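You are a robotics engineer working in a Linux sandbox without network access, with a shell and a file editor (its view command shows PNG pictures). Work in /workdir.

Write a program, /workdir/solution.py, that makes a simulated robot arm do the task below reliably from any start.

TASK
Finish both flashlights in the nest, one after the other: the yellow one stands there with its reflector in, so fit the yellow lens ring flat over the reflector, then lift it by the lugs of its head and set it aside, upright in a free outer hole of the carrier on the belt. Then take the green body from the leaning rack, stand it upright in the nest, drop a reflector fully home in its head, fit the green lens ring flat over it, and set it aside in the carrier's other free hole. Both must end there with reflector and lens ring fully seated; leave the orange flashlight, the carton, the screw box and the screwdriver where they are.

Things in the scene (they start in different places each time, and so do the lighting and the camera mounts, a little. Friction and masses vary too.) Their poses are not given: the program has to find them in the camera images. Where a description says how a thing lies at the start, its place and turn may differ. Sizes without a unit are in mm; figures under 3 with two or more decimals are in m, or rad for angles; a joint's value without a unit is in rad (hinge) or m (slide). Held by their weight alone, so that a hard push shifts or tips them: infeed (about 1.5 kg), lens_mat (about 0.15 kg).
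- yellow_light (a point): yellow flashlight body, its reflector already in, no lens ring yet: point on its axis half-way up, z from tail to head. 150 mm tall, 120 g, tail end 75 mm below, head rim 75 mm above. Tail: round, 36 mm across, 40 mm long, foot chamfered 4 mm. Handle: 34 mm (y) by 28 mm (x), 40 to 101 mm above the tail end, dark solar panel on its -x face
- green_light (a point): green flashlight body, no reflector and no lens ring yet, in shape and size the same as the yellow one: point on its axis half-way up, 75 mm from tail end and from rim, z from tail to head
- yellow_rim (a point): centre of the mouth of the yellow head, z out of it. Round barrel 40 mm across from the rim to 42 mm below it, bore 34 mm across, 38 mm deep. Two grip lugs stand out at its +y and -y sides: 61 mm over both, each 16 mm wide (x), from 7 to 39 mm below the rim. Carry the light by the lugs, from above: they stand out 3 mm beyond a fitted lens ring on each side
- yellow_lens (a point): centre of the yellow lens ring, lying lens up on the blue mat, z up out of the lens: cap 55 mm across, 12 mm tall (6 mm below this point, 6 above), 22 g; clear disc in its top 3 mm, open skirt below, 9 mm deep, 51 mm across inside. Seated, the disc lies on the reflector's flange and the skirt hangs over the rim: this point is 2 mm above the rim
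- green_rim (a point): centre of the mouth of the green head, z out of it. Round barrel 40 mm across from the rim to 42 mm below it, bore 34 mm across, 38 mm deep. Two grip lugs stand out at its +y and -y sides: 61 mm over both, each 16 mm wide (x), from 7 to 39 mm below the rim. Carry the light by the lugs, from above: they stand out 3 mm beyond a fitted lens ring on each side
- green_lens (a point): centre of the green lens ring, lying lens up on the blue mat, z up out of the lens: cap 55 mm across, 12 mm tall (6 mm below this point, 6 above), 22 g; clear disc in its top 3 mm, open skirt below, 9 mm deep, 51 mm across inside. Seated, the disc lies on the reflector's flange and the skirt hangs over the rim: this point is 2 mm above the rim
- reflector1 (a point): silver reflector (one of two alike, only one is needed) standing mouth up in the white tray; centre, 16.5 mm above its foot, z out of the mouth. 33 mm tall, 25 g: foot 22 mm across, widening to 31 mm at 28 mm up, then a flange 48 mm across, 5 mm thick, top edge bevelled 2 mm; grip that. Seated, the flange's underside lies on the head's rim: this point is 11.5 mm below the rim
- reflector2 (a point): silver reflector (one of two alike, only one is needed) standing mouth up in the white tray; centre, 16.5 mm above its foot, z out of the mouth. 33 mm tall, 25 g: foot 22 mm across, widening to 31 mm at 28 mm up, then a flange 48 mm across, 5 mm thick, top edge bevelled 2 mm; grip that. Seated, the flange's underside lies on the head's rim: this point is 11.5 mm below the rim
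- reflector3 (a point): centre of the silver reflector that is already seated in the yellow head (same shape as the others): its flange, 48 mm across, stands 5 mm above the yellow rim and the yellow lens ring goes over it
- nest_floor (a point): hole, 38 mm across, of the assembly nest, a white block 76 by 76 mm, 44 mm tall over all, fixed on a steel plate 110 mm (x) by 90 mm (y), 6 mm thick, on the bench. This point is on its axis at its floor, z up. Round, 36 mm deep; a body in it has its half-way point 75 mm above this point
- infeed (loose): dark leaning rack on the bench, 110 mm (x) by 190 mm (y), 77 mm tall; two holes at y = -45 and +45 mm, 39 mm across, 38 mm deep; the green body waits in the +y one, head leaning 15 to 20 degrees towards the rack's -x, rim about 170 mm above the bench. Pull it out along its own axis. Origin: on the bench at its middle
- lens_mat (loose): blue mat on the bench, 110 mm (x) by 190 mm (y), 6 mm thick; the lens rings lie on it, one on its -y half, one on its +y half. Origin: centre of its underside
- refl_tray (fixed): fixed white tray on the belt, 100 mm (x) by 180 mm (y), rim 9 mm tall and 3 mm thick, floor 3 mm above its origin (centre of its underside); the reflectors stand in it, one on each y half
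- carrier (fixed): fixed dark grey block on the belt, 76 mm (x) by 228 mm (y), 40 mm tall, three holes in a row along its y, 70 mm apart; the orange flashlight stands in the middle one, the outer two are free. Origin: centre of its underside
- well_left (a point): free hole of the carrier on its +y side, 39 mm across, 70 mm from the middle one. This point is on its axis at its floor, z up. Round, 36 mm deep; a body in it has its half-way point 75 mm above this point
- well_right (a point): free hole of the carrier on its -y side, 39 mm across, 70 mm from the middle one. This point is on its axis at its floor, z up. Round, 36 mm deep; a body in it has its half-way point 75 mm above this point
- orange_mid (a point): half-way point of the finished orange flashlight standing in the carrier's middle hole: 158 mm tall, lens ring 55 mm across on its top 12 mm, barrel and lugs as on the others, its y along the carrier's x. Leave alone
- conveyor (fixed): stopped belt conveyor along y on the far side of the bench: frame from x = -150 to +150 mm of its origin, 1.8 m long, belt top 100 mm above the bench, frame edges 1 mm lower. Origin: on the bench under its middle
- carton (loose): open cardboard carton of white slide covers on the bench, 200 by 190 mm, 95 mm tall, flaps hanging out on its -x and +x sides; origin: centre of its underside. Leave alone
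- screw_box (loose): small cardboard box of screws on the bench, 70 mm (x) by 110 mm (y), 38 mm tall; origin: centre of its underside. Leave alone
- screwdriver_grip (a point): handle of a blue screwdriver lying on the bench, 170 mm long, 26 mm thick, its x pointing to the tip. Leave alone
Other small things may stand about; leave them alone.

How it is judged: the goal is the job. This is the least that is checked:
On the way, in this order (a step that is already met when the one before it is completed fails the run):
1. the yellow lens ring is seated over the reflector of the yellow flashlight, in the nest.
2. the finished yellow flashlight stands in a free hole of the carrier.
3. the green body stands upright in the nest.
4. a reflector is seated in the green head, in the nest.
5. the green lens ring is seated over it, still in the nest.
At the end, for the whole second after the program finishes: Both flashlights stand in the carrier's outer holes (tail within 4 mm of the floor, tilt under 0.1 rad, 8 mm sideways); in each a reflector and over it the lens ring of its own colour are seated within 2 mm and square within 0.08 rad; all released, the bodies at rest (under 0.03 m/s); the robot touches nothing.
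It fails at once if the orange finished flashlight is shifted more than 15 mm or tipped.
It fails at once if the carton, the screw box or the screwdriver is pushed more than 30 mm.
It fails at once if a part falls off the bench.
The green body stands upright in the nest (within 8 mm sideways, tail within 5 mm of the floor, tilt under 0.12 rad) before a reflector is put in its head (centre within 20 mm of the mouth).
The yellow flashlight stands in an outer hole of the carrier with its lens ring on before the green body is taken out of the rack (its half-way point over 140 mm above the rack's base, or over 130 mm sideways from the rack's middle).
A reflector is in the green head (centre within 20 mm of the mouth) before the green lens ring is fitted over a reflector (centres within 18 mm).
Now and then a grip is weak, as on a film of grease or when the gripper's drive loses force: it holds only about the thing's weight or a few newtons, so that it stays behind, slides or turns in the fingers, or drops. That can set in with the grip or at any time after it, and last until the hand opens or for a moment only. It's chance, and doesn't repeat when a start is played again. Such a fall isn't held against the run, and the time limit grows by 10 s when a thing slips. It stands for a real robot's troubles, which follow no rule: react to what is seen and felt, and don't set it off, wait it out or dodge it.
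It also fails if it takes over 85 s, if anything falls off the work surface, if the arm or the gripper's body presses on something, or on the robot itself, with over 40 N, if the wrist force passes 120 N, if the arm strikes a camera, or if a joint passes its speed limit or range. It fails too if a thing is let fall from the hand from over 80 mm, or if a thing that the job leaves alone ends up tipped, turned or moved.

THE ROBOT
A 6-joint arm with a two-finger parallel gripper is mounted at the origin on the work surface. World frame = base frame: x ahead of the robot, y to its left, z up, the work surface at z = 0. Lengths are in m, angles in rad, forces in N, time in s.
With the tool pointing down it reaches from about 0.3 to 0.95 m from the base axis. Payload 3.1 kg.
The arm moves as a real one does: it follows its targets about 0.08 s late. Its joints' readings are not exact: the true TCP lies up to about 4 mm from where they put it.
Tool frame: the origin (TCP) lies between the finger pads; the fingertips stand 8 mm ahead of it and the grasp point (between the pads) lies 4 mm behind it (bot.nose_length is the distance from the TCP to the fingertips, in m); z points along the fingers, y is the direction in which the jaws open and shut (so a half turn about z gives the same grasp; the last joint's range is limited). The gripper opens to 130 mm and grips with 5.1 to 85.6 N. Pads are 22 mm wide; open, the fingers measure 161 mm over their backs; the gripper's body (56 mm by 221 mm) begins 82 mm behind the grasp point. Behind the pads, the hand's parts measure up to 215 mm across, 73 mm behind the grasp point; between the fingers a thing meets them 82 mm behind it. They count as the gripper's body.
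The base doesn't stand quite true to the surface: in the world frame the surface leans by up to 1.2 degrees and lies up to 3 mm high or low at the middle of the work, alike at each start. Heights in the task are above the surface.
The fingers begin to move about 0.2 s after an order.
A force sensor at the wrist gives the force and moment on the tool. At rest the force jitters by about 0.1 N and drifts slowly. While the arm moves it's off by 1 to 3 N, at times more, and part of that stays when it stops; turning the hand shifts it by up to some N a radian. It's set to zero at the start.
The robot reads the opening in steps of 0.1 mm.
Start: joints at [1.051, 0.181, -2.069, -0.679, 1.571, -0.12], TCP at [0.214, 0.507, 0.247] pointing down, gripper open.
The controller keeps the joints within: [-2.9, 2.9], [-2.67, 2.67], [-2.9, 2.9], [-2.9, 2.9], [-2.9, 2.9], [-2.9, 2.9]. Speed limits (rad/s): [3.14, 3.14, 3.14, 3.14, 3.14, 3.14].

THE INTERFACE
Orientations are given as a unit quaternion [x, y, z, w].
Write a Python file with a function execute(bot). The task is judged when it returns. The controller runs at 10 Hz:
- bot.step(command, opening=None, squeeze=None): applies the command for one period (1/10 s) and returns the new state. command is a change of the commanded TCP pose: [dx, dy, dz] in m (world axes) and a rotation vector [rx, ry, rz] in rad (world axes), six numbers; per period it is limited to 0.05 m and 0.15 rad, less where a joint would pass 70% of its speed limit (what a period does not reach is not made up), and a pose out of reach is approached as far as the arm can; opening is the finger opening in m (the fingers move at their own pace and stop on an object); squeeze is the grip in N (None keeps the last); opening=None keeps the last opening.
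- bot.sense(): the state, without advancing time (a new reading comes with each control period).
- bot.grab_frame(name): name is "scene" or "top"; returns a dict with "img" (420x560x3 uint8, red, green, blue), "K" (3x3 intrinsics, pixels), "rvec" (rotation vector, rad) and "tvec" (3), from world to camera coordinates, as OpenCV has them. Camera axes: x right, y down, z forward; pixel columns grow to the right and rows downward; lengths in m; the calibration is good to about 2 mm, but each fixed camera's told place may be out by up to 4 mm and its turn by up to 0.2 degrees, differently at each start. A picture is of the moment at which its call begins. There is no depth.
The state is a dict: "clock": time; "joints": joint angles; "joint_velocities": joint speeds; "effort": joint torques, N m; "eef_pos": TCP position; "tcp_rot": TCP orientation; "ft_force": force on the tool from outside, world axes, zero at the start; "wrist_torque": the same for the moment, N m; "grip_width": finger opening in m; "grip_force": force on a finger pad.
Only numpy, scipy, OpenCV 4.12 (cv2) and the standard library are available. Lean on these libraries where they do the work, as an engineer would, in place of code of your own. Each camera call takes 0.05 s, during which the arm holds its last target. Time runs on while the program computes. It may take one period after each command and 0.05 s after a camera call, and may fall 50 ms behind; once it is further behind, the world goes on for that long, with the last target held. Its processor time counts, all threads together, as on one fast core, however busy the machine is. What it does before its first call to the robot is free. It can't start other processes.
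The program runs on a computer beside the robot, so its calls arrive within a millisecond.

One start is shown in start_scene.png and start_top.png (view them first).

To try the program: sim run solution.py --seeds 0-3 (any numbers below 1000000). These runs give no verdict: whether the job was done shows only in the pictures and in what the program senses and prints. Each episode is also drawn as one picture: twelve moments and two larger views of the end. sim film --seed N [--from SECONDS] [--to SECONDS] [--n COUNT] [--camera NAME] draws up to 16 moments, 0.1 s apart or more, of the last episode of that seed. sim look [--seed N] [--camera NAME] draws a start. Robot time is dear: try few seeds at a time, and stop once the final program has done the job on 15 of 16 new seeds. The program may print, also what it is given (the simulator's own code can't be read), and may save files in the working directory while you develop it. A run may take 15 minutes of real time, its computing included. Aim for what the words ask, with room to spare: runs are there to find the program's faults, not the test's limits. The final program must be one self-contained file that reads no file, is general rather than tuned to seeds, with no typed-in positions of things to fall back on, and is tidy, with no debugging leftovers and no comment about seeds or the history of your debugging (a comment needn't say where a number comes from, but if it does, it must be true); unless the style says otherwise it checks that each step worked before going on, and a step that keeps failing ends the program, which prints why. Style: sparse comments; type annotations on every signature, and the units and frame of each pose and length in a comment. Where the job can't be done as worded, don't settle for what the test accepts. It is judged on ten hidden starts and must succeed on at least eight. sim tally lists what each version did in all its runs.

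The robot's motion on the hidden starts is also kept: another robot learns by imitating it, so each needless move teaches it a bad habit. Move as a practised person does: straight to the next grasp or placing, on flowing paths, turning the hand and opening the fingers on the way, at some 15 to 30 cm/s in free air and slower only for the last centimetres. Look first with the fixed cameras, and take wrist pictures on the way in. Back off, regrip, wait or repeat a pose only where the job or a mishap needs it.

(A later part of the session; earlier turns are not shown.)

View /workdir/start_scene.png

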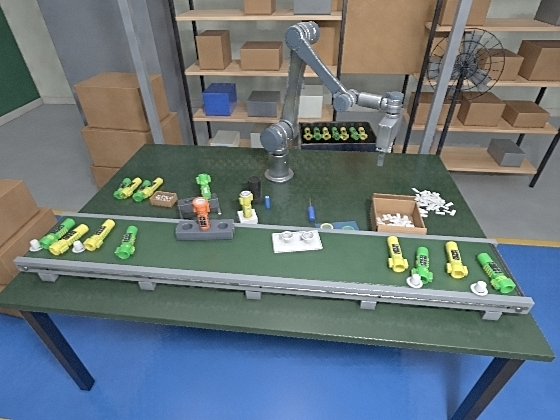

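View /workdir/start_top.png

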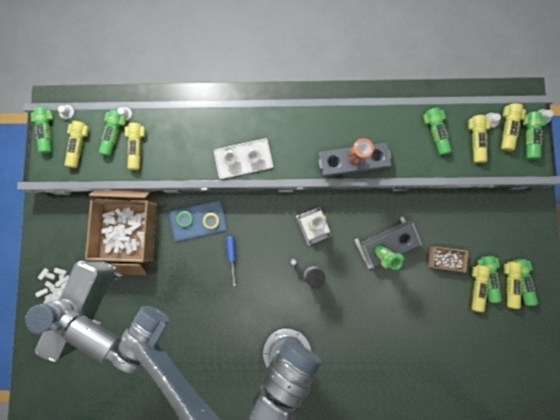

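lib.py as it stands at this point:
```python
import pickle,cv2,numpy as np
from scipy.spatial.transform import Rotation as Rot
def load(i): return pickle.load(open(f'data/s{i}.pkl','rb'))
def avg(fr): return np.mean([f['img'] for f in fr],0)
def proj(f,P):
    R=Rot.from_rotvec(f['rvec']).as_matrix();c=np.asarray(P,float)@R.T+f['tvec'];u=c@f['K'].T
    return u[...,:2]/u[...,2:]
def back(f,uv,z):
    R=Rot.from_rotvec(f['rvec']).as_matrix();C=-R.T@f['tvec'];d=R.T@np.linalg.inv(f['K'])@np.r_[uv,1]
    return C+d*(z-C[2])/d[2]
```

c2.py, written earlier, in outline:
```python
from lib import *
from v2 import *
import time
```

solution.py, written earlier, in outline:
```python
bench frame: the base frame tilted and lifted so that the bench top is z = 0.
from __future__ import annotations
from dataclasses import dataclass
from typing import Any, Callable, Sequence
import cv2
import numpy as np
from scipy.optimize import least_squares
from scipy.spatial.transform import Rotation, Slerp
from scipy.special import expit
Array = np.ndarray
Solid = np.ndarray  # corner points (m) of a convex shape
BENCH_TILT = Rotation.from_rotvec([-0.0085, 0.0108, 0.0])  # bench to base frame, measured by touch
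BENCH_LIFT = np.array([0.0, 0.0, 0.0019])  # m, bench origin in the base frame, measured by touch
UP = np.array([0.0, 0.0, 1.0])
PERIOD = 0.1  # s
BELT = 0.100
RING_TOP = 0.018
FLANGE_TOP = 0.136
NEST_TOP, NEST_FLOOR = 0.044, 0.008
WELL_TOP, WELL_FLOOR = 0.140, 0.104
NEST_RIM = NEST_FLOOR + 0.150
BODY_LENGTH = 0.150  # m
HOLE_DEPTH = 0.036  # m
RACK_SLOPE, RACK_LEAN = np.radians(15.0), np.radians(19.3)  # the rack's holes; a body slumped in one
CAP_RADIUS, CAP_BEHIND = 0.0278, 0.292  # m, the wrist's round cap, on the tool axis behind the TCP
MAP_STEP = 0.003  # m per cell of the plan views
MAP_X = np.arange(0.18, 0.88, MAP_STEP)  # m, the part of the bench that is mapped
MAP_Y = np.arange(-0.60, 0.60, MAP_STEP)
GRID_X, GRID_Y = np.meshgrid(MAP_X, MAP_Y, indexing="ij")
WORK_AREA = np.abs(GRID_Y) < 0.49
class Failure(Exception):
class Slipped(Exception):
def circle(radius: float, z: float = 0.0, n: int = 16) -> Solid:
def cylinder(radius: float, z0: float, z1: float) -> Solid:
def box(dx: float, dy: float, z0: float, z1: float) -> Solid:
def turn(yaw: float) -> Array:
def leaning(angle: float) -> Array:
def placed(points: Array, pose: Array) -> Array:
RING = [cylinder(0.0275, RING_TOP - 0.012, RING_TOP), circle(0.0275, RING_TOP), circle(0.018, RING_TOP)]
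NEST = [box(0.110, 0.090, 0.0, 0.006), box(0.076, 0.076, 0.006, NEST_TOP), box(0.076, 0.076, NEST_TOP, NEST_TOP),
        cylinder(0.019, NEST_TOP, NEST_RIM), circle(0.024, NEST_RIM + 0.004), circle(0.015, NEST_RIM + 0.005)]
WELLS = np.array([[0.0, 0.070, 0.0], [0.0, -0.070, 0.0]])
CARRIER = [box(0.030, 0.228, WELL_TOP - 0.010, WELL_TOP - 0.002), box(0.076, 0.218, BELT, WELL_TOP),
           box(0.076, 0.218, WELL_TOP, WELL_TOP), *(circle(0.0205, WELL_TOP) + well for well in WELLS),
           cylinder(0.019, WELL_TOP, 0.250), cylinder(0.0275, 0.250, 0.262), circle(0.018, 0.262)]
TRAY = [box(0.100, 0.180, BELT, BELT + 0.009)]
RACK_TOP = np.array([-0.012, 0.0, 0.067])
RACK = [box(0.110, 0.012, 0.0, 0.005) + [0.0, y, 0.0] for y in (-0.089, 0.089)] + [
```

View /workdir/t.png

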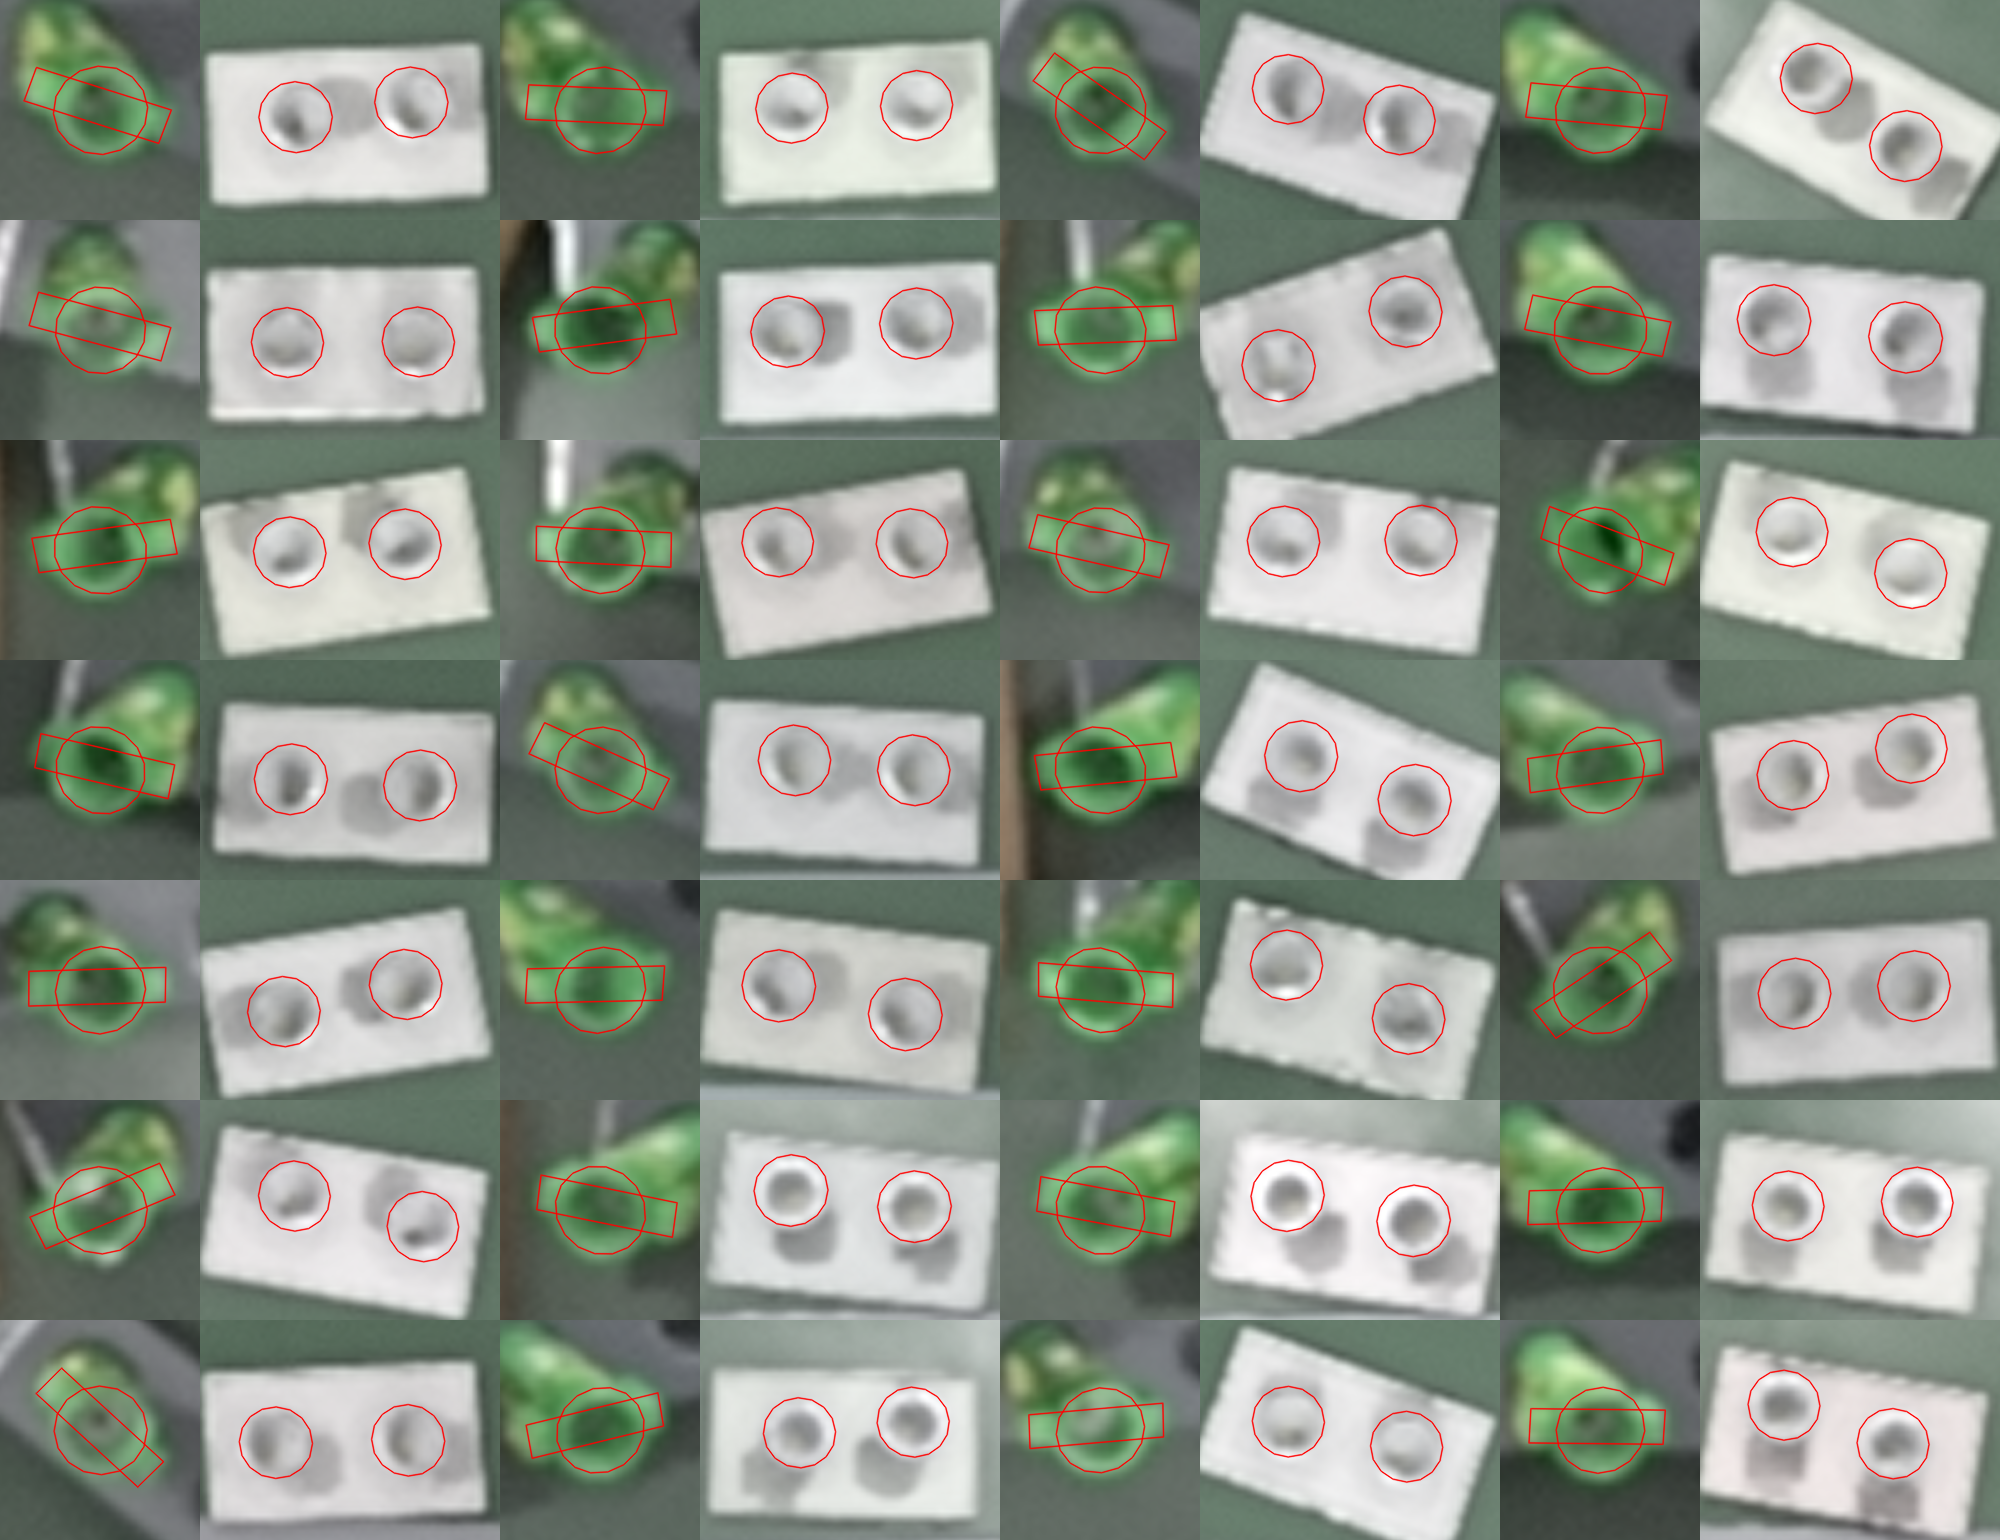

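```bash
cd /workdir; mkdir -p rec; cat > mkdev.sh <<'E'
cat solution.py > dev.py
cat >> dev.py <<'F'

import pickle, time, traceback
_execute = execute
class Rec:
    def __init__(s,b): s.b=b; s.log=[]; s.frames=[]; s.ev=[]; s.last=b.sense(); s.nose_length=b.nose_length
    def sense(s): return s.b.sense()
    def step(s,c,o=None,q=None):
        r=s.b.step(c,o,q); s.last=r; s.log.append(dict(r,cmd=np.array(c),o=o,tgt=ARM[0].target.copy())); return r
    def grab_frame(s,n):
        st=s.b.sense(); f=s.b.grab_frame(n); s.frames.append((n,st,f)); return f
ARM=[]
def wrap(cls,name,show):
    f=getattr(cls,name)
    def g(self,*a,**k):
        if name=='__init__': ARM[:]=[self]; return f(self,*a,**k)
        arm=ARM[0]; b=arm.bot; i=len(b.log); t=b.last['clock']; p0=arm.target.copy(); f0=arm.force.copy(); r='EXC'
        try:
            r=f(self,*a,**k); return r
        finally:
            F=np.array([l['ft_force'] for l in b.log[i:]]+[b.last['ft_force']])-f0
            b.ev.append((name,i,len(b.log)))
            if show: print(f"{t:5.1f} {name:9s} {b.last['clock']-t:.1f}s w={arm.width*1000:.1f} g={arm.grip:.0f} F={np.abs(F).max(0).round().tolist()}",show(arm,a,p0),'' if r is None else r)
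    setattr(cls,name,g)
mm=lambda v:(np.array(v)*1000).round(1).tolist()
wrap(Arm,'__init__',None)
wrap(Arm,'travel',lambda arm,a,p0:f"to {mm(arm.pos)} off {mm(arm.sightings[-1][1]) if arm.sightings else 0} n{len(arm.sightings)} err {mm(arm.pos-arm.target)}")
wrap(Arm,'close_on',lambda arm,a,p0:f"moved {mm(arm.target-p0)}")
wrap(Arm,'lower',lambda arm,a,p0:f"left {mm(arm.pos[2]-a[0])} moved {mm(arm.pos-p0)[:2]}")
def execute(bot):
    b=Rec(bot)
    try: _execute(b)
    except Exception: traceback.print_exc(file=__import__('sys').stdout)
    print('end',b.last['clock'])
    k=int(abs(b.frames[0][2]['tvec'][0])*1e7)
    for n in('top','scene'): b.grab_frame(n)
    pickle.dump((b.log,b.frames,b.ev),open(f'rec/k{k}.pkl','wb')); print('key',k)
F
E
cat > go.sh <<'E'
sh mkdev.sh; sim run dev.py --seeds $1 > o.txt; cat o.txt | grep -v '^    key\|printed:'
python3 - <<'F'
import re,os
for s,k in re.findall(r'seed (\d+):.*?key (\d+)',open('o.txt').read(),re.S):
    if os.path.exists(f'rec/k{k}.pkl'): os.rename(f'rec/k{k}.pkl',f'rec/s{s}.pkl')
F
E
time sh go.sh 0-1
```

```text
seed 0: ran (19.82 s, 0.57 s of it while the program computed)
  peaks (forces smoothed over 0.04 s; joint_speed as a share of its limit): {'wrist_N': 13.27, 'joint_speed': 0.38}
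      0.0 travel    3.2s w=74.0 g=0 F=[5.0, 6.0, 1.0] to [372.2, 217.7, 16.3] off [4.2, -0.5] n1 err [0.4, -0.5, 0.3] 
      3.2 close_on  0.5s w=54.4 g=20 F=[0.0, 0.0, 1.0] moved [0.0, 0.0, 0.0] 
      3.7 travel    2.1s w=54.4 g=20 F=[1.0, 1.0, 2.0] to [468.1, -100.2, 185.1] off [2.7, 1.2] n2 err [0.9, -0.4, 4.4] 
      5.9 lower     0.7s w=54.4 g=20 F=[1.0, 1.0, 7.0] left -0.3 moved [1.2, 0.3] True
      7.5 close_on  0.5s w=60.7 g=45 F=[0.0, 0.0, 1.0] moved [0.0, 0.0, 0.0] 
      8.0 travel    3.0s w=60.7 g=45 F=[4.0, 5.0, 3.0] to [616.5, 289.3, 271.2] off [2.5, -2.7] n3 err [0.8, -0.9, 4.2] 
     10.9 lower     0.8s w=60.7 g=45 F=[2.0, 1.0, 13.0] left 35.1 moved [2.0, 0.5] False
     12.1 lower     0.7s w=60.7 g=45 F=[3.0, 1.0, 13.0] left 35.2 moved [2.0, 1.5] False
     13.2 lower     0.8s w=60.7 g=45 F=[3.0, 1.0, 14.0] left 35.1 moved [2.0, 1.2] False
     14.4 lower     0.7s w=60.7 g=45 F=[3.0, 2.0, 14.0] left 35.1 moved [2.1, 0.9] False
     15.5 lower     0.7s w=60.7 g=45 F=[1.0, 1.0, 13.0] left 35.1 moved [2.0, 0.6] False
     16.6 lower     0.7s w=60.7 g=45 F=[3.0, 2.0, 14.0] left 35.0 moved [3.1, -0.9] False
     17.7 lower     0.7s w=60.7 g=45 F=[2.0, 1.0, 13.0] left 35.1 moved [2.4, 0.8] False
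    stopped: Failure('the flashlight does not go in')
    end 18.425
seed 1: ran (47.84 s, 0.54 s of it while the program computed)
  peaks (forces smoothed over 0.04 s; joint_speed as a share of its limit): {'wrist_N': 42.1, 'joint_speed': 0.37}
      0.0 travel    3.0s w=74.0 g=0 F=[2.0, 3.0, 2.0] to [434.8, 359.1, 16.3] off [-3.1, 3.0] n1 err [0.5, -0.5, 0.2] 
      3.0 close_on  0.5s w=54.5 g=20 F=[0.0, 1.0, 0.0] moved [0.0, 0.0, 0.0] 
      3.5 travel    2.2s w=53.9 g=20 F=[1.0, 2.0, 2.0] to [416.7, 51.8, 180.5] off [-4.1, 6.3] n2 err [-0.2, -0.1, 3.1] 
      5.6 lower     0.7s w=53.9 g=20 F=[1.0, 1.0, 10.0] left 4.6 moved [1.6, 1.7] False
      6.8 lower     0.5s w=53.9 g=20 F=[2.0, 1.0, 10.0] left 2.9 moved [1.0, -0.6] True
      8.2 close_on  0.5s w=60.8 g=45 F=[1.0, 1.0, 1.0] moved [0.0, 0.0, 0.0] 
      8.7 travel    2.6s w=60.8 g=45 F=[2.0, 2.0, 2.0] to [654.3, -158.3, 267.7] off [-6.7, 7.3] n3 err [-0.0, 0.3, 3.3] 
     11.3 lower     1.2s w=60.8 g=45 F=[10.0, 3.0, 16.0] left 31.3 moved [-2.3, 2.3] False
     13.0 lower     0.7s w=60.8 g=45 F=[3.0, 2.0, 13.0] left 35.5 moved [2.1, -1.1] False
     14.1 lower     0.7s w=60.8 g=45 F=[3.0, 1.0, 12.0] left 35.4 moved [1.9, 0.5] False
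     15.2 lower     1.3s w=60.8 g=45 F=[15.0, 3.0, 23.0] left -0.3 moved [-1.0, -0.0] True
     16.8 travel    2.9s w=82.0 g=0 F=[9.0, 4.0, 1.0] to [302.8, -311.7, 144.7] off [2.6, 9.5] n4 err [-0.4, -0.9, 0.7] 
     19.6 close_on  0.5s w=60.9 g=45 F=[0.0, 1.0, 0.0] moved [0.0, 0.0, 0.0] 
     20.1 travel    2.8s w=60.9 g=45 F=[6.0, 2.0, 3.0] to [416.4, 53.2, 171.7] off [-2.9, 4.6] n5 err [-0.1, 0.8, 3.2] 
     22.9 lower     1.0s w=60.9 g=45 F=[3.0, 4.0, 11.0] left 3.3 moved [0.4, -0.4] True
     24.2 travel    2.4s w=72.0 g=0 F=[1.0, 1.0, 2.0] to [653.9, 246.8, 136.6] off [-7.1, 4.0] n6 err [0.5, -0.8, 0.4] 
     26.6 close_on  0.5s w=47.0 g=15 F=[0.0, 0.0, 0.0] moved [0.0, 0.0, 0.0] 
     27.1 travel    2.1s w=47.0 g=15 F=[2.0, 1.0, 2.0] to [416.6, 52.8, 200.9] off [-3.0, 5.1] n7 err [0.4, 0.2, 4.1] 
     29.2 lower     1.0s w=47.0 g=15 F=[2.0, 0.0, 12.0] left -0.1 moved [1.6, 0.9] True
     30.5 travel    2.1s w=74.0 g=0 F=[2.0, 2.0, 2.0] to [434.3, 270.6, 16.9] off [-3.6, 4.3] n8 err [0.7, -0.6, 0.7] 
     32.6 close_on  0.5s w=54.8 g=20 F=[0.0, 0.0, 1.0] moved [0.0, 0.0, 0.0] 
     33.1 travel    1.9s w=54.8 g=20 F=[2.0, 2.0, 1.0] to [416.1, 53.1, 181.3] off [-4.0, 6.2] n9 err [-0.3, 0.6, 3.3] 
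     35.0 lower     0.6s w=54.8 g=20 F=[1.0, 1.0, 7.0] left -0.0 moved [0.8, 0.4] True
     36.5 close_on  0.5s w=60.8 g=45 F=[4.0, 0.0, 4.0] moved [-0.3, -0.0, 0.0] 
     37.0 travel    2.2s w=60.8 g=45 F=[2.0, 1.0, 3.0] to [670.0, -17.7, 271.7] off [-7.0, 5.6] n10 err [0.2, 0.1, 4.2] 
     39.2 lower     0.8s w=60.8 g=45 F=[11.0, 1.0, 19.0] left 31.9 moved [-1.7, -0.1] False
     40.4 lower     0.7s w=60.8 g=45 F=[4.0, 1.0, 13.0] left 35.6 moved [2.4, -0.6] False
     41.5 lower     0.7s w=60.8 g=45 F=[3.0, 1.0, 14.0] left 35.5 moved [2.0, 0.6] False
     42.6 lower     0.8s w=60.8 g=45 F=[25.0, 1.0, 37.0] left 31.1 moved [-1.0, -1.4] False
     43.9 lower     1.2s w=60.8 g=45 F=[1.0, 0.0, 4.0] left -0.3 moved [0.5, 0.0] True
    end 46.4417
seed 0 drawn, picture: /workdir/pics/film_35_0.png
seed 1 drawn, picture: /workdir/pics/film_35_1.png
2 run

real	1m34.000s
user	0m0.076s
sys	0m0.015s
```

View /workdir/pics/film_35_1.png

View /workdir/pics/film_35_0.png

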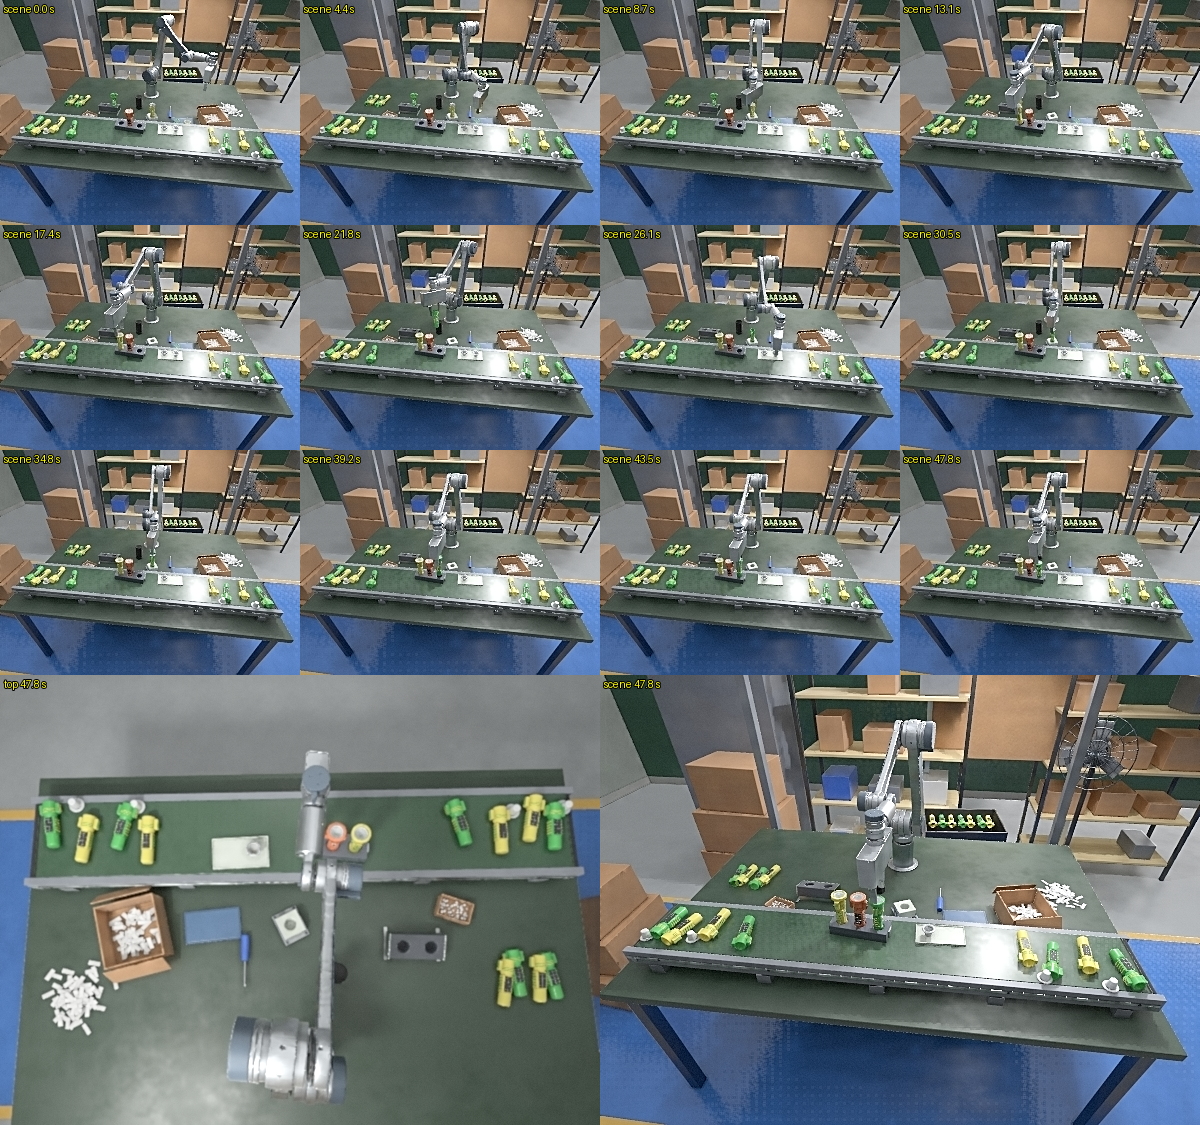

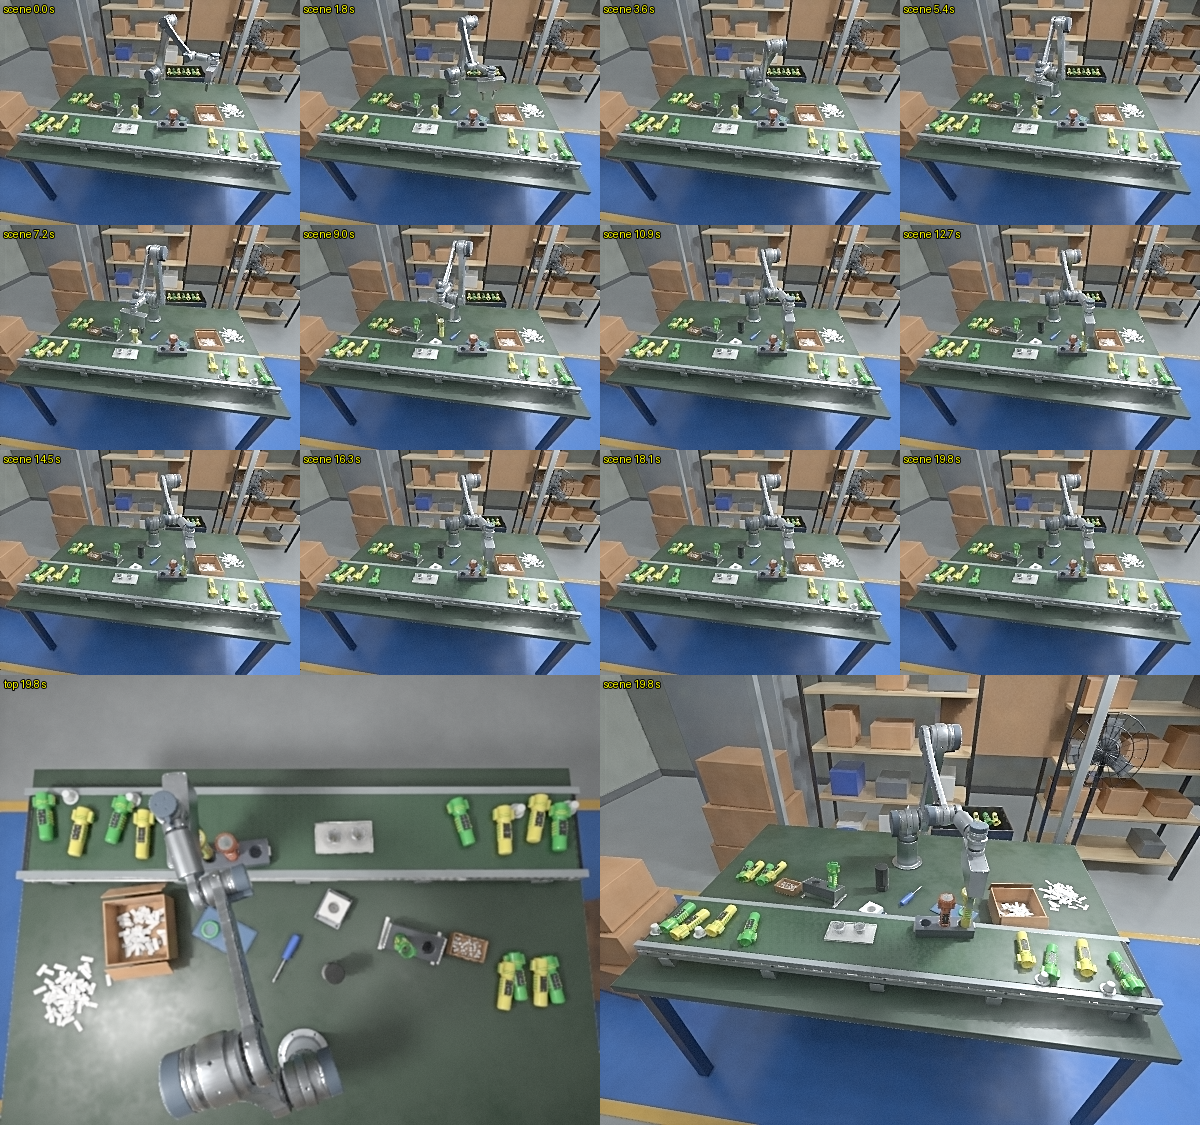

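```bash
cd /workdir; cat > rl.py <<'E'
from lib import *
from solution import *
from c2 import crop
np.set_printoptions(precision=4,suppress=True,linewidth=200)
def rec(i): return pickle.load(open(f'rec/s{i}.pkl','rb'))
def pose(st): return BENCH_TILT.inv().apply(st['eef_pos']-BENCH_LIFT),BENCH_TILT.inv()*Rotation.from_quat(st['tcp_rot'])
E
python3 - <<'E'
from rl import *
rows=[]
for i in(0,1):
    log,fr,ev=rec(i);n,st,f=fr[-1];p,R=pose(st);S=View([f]);T=View([fr[-2][2]])
    print(p,R.as_euler('xyz'))
    rows.append(np.hstack([crop(S,p-[0,0,.06],9,700,700,[s+p+[0,0,.03] for s in BODY[:2]] if i==0 else []),crop(T,p,6,700,700)]))
    for n,st,f in fr[4:-1]:
        p,R=pose(st);print(st['clock'],p,cap_offset(View([f]),p-CAP_BEHIND*R.apply(UP)),st['joint_velocities'].round(2))
cv2.imwrite('t.png',np.vstack(rows))
E
```

View /workdir/t.png

```text
[0.6201 0.2873 0.2591] [-3.1321  0.0011 -1.4723]
2.575 [0.3757 0.2174 0.0489] [ 0.0042 -0.0005] [-0.06  0.48 -0.06 -0.55  0.    0.09]
5.525 [ 0.4598 -0.08    0.1971] [0.0027 0.0012] [-0.27  0.14  0.14  0.01 -0.   -0.25]
10.575 [0.6056 0.288  0.2962] [ 0.0025 -0.0027] [-0.05  0.24  0.03 -0.22 -0.    0.14]
18.425 [0.6202 0.2874 0.2591] [ 0.0024 -0.0015] [ 0.   -0.    0.    0.01 -0.01 -0.  ]
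[ 0.6658 -0.0183  0.2917] [3.1413 0.0001 1.4608]
2.3417 [0.4312 0.3606 0.0489] [-0.0031  0.003 ] [-0.03  0.33 -0.03 -0.36  0.   -0.04]
5.2917 [0.4162 0.0649 0.1956] [-0.0041  0.0063] [-0.23  0.   -0.12 -0.09 -0.   -0.16]
10.9417 [ 0.6471 -0.157   0.2896] [-0.0067  0.0073] [ 0.02  0.2   0.   -0.23  0.   -0.05]
18.9917 [ 0.3031 -0.3085  0.176 ] [0.0026 0.0095] [-0.04  0.47 -0.17 -0.66  0.02  0.12]
22.5417 [0.4141 0.0484 0.1951] [-0.0029  0.0046] [ 0.19  0.4  -0.1  -0.44 -0.07 -0.16]
26.0917 [0.648  0.2478 0.1601] [-0.0071  0.004 ] [ 0.    0.16  0.   -0.2  -0.01  0.01]
28.8417 [0.4272 0.0608 0.2183] [-0.003   0.0051] [-0.18 -0.13 -0.29 -0.16  0.   -0.18]
32.0917 [0.4318 0.2712 0.0445] [-0.0036  0.0043] [ 0.03  0.33  0.   -0.35  0.    0.09]
34.6417 [0.4174 0.063  0.1944] [-0.004   0.0062] [-0.23 -0.04 -0.04  0.    0.   -0.47]
38.8917 [ 0.6592 -0.0158  0.2962] [-0.007   0.0056] [-0.02  0.26  0.05 -0.2   0.   -0.02]
46.4417 [ 0.6659 -0.0183  0.291 ] [-0.007   0.0057] [-0.   -0.02  0.04  0.06 -0.    0.  ]
```

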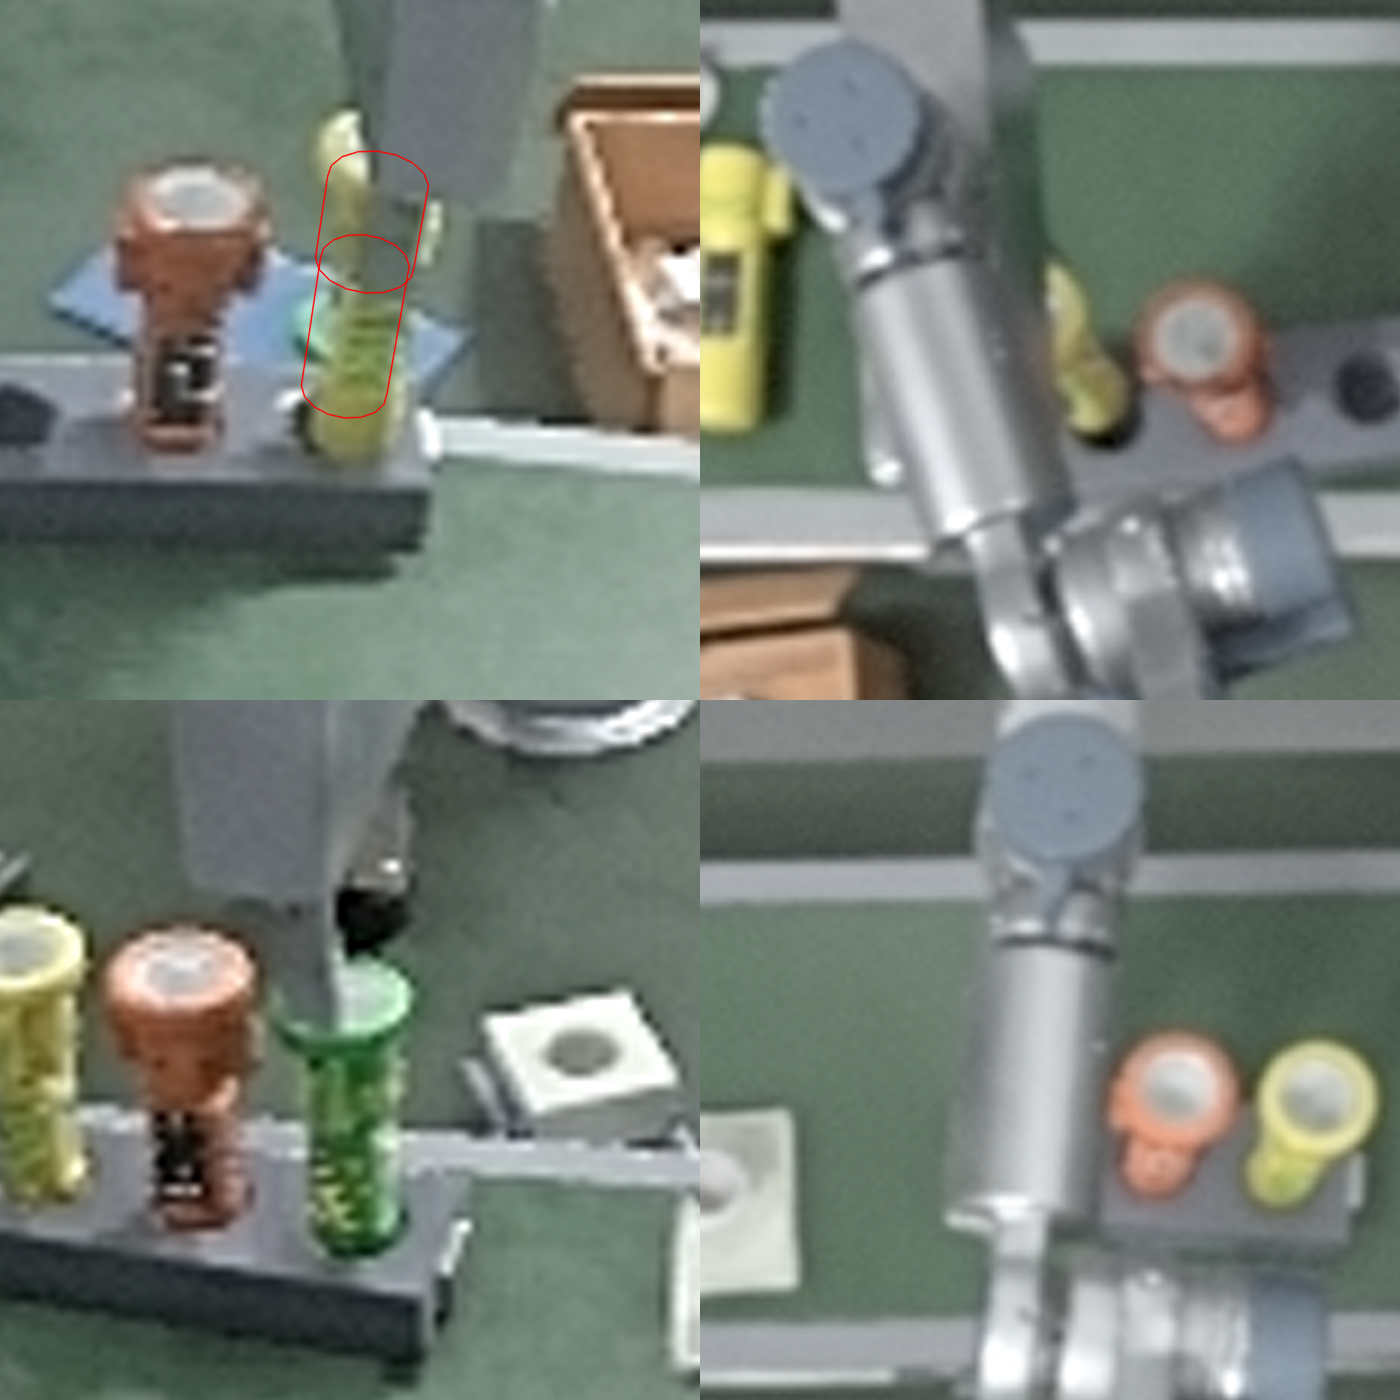

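```bash
cd /workdir; cp solution.py gt.py; cat >> gt.py <<'E'

import pickle
def execute(bot):
    job=Job(bot);arm=job.arm;sc=job.scene;out=[]
    def hold(n):
        for _ in range(n): arm.step(arm.target,arm.target_rot)
    def shot(tag):
        out.append((tag,bot.sense(),[bot.grab_frame('top') for _ in range(2)],[bot.grab_frame('scene')]))
    def go(p,yaw,v=.35):
        p=np.array(p,float);p0=arm.target;R0=arm.target_rot;rv=(Rotation.from_euler('xz',[np.pi,yaw])*R0.inv()).as_rotvec()
        n=int(max(np.linalg.norm(p-p0)/v,np.linalg.norm(rv)/1.2)*10*1.3)+2
        for i in range(1,n+1):
            a=i/n;a=a*a*(3-2*a);arm.step(p0+a*(p-p0),Rotation.from_rotvec(a*rv)*R0)
    at=np.r_[sc.rings['yellow'],.016];left=sc.carrier[1]>0.1
    yaw=job.free_yaw(at,LENS,'yellow',0.);job.pick(LENS,at,turn(yaw),'yellow');yaw=arm.target_rot.as_euler('xyz')[2]
    if abs(sc.nest[1]+.1)<.02: P=[(.43,.1,0),(.76,.05,.1),(.64,-.33,.1),(.72,.37,.1),(.25,.3,0)]
    else: P=[(.43,-.13,0),(.76,.08,.1),(.64,-.33,.1),(.75,.37,.1),(.27,.36,0)]
    H=.28
    for k,(x,y,z) in enumerate(P):
        go([*arm.target[:2],H],yaw);go([x,y,H],yaw);hold(2);shot('high');go([x,y,z+.014],yaw);rest=arm.force;go([x,y,z+.0105],yaw,.02);hold(1)
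        arm.release(.08)
        if k==0:
            yaw=yaw+(np.pi/2 if yaw<0 else -np.pi/2);go(arm.target,yaw);arm.close_on(LENS);arm.release(.08)
        hold(2);shot('at');p=arm.target.copy()
        go([x,y,H],yaw);a=-.33*np.sign(y-.02)*(1 if z else 1.3);q=turn(a)@[x,y,H];go(q,yaw);shot('away')
        if k<4: go([x,y,H],yaw);go(p,yaw);arm.close_on(LENS)
    pickle.dump(out,open(f'data/gt{int(left)}.pkl','wb'));print(bot.sense()['clock'])
E
sim run gt.py --seeds 0-1; cat > ga.py <<'E'
from rl import *
for n in(1,0):
    o=pickle.load(open(f'data/gt{n}.pkl','rb'))
    for k in range(0,len(o),3):
        offs=[]
        for j in(0,1):
            p,R=pose(o[k+j][1]);offs.append(cap_offset(View(o[k+j][2]),p-CAP_BEHIND*R.apply(UP)))
        z=.012+(.1 if p[2]>.08 else 0);r=find_ring(View(o[k+2][2]),yellowness,distance_to(p)<.03,z)
        print(p,'high',offs[0]*1000,'at',offs[1]*1000,'ring',(r-p[:2])*1000,'diff',(r-p[:2]-offs[1])*1000)
E
python3 ga.py
```

```text
seed 0: ran (52.73 s, 0.53 s of it while the program computed)
  peaks (forces smoothed over 0.04 s; joint_speed as a share of its limit): {'wrist_N': 3.36, 'joint_speed': 0.66}
  printed:
    51.425
seed 1: ran (54.73 s, 0.53 s of it while the program computed)
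  peaks (forces smoothed over 0.04 s; joint_speed as a share of its limit): {'wrist_N': 3.34, 'joint_speed': 0.51}
  printed:
    53.4333
seed 0 drawn, picture: /workdir/pics/film_37_0.png
seed 1 drawn, picture: /workdir/pics/film_37_1.png
2 run
[0.4301 0.1001 0.0103] high [ 3.7381 -0.0862] at [3.8553 1.5597] ring [6.7506 2.6057] diff [2.8953 1.046 ]
[0.7602 0.0501 0.1105] high [-0.1193 -1.4289] at [0.7866 1.4376] ring [7.6213 1.7802] diff [6.8347 0.3425]
[ 0.6401 -0.3299  0.1104] high [-0.0227  3.9422] at [0.4157 2.8049] ring [5.9683 0.8159] diff [ 5.5526 -1.989 ]
[0.7201 0.3702 0.1104] high [ 2.9047 -4.4146] at [ 0.9423 -0.6732] ring [8.1651 5.1351] diff [7.2228 5.8083]
Traceback (most recent call last):
  File "/workdir/ga.py", line 9, in <module>
    print(p,'high',offs[0]*1000,'at',offs[1]*1000,'ring',(r-p[:2])*1000,'diff',(r-p[:2]-offs[1])*1000)
                                     ~~~~~~~^~~~~
TypeError: unsupported operand type(s) for *: 'NoneType' and 'int'
```

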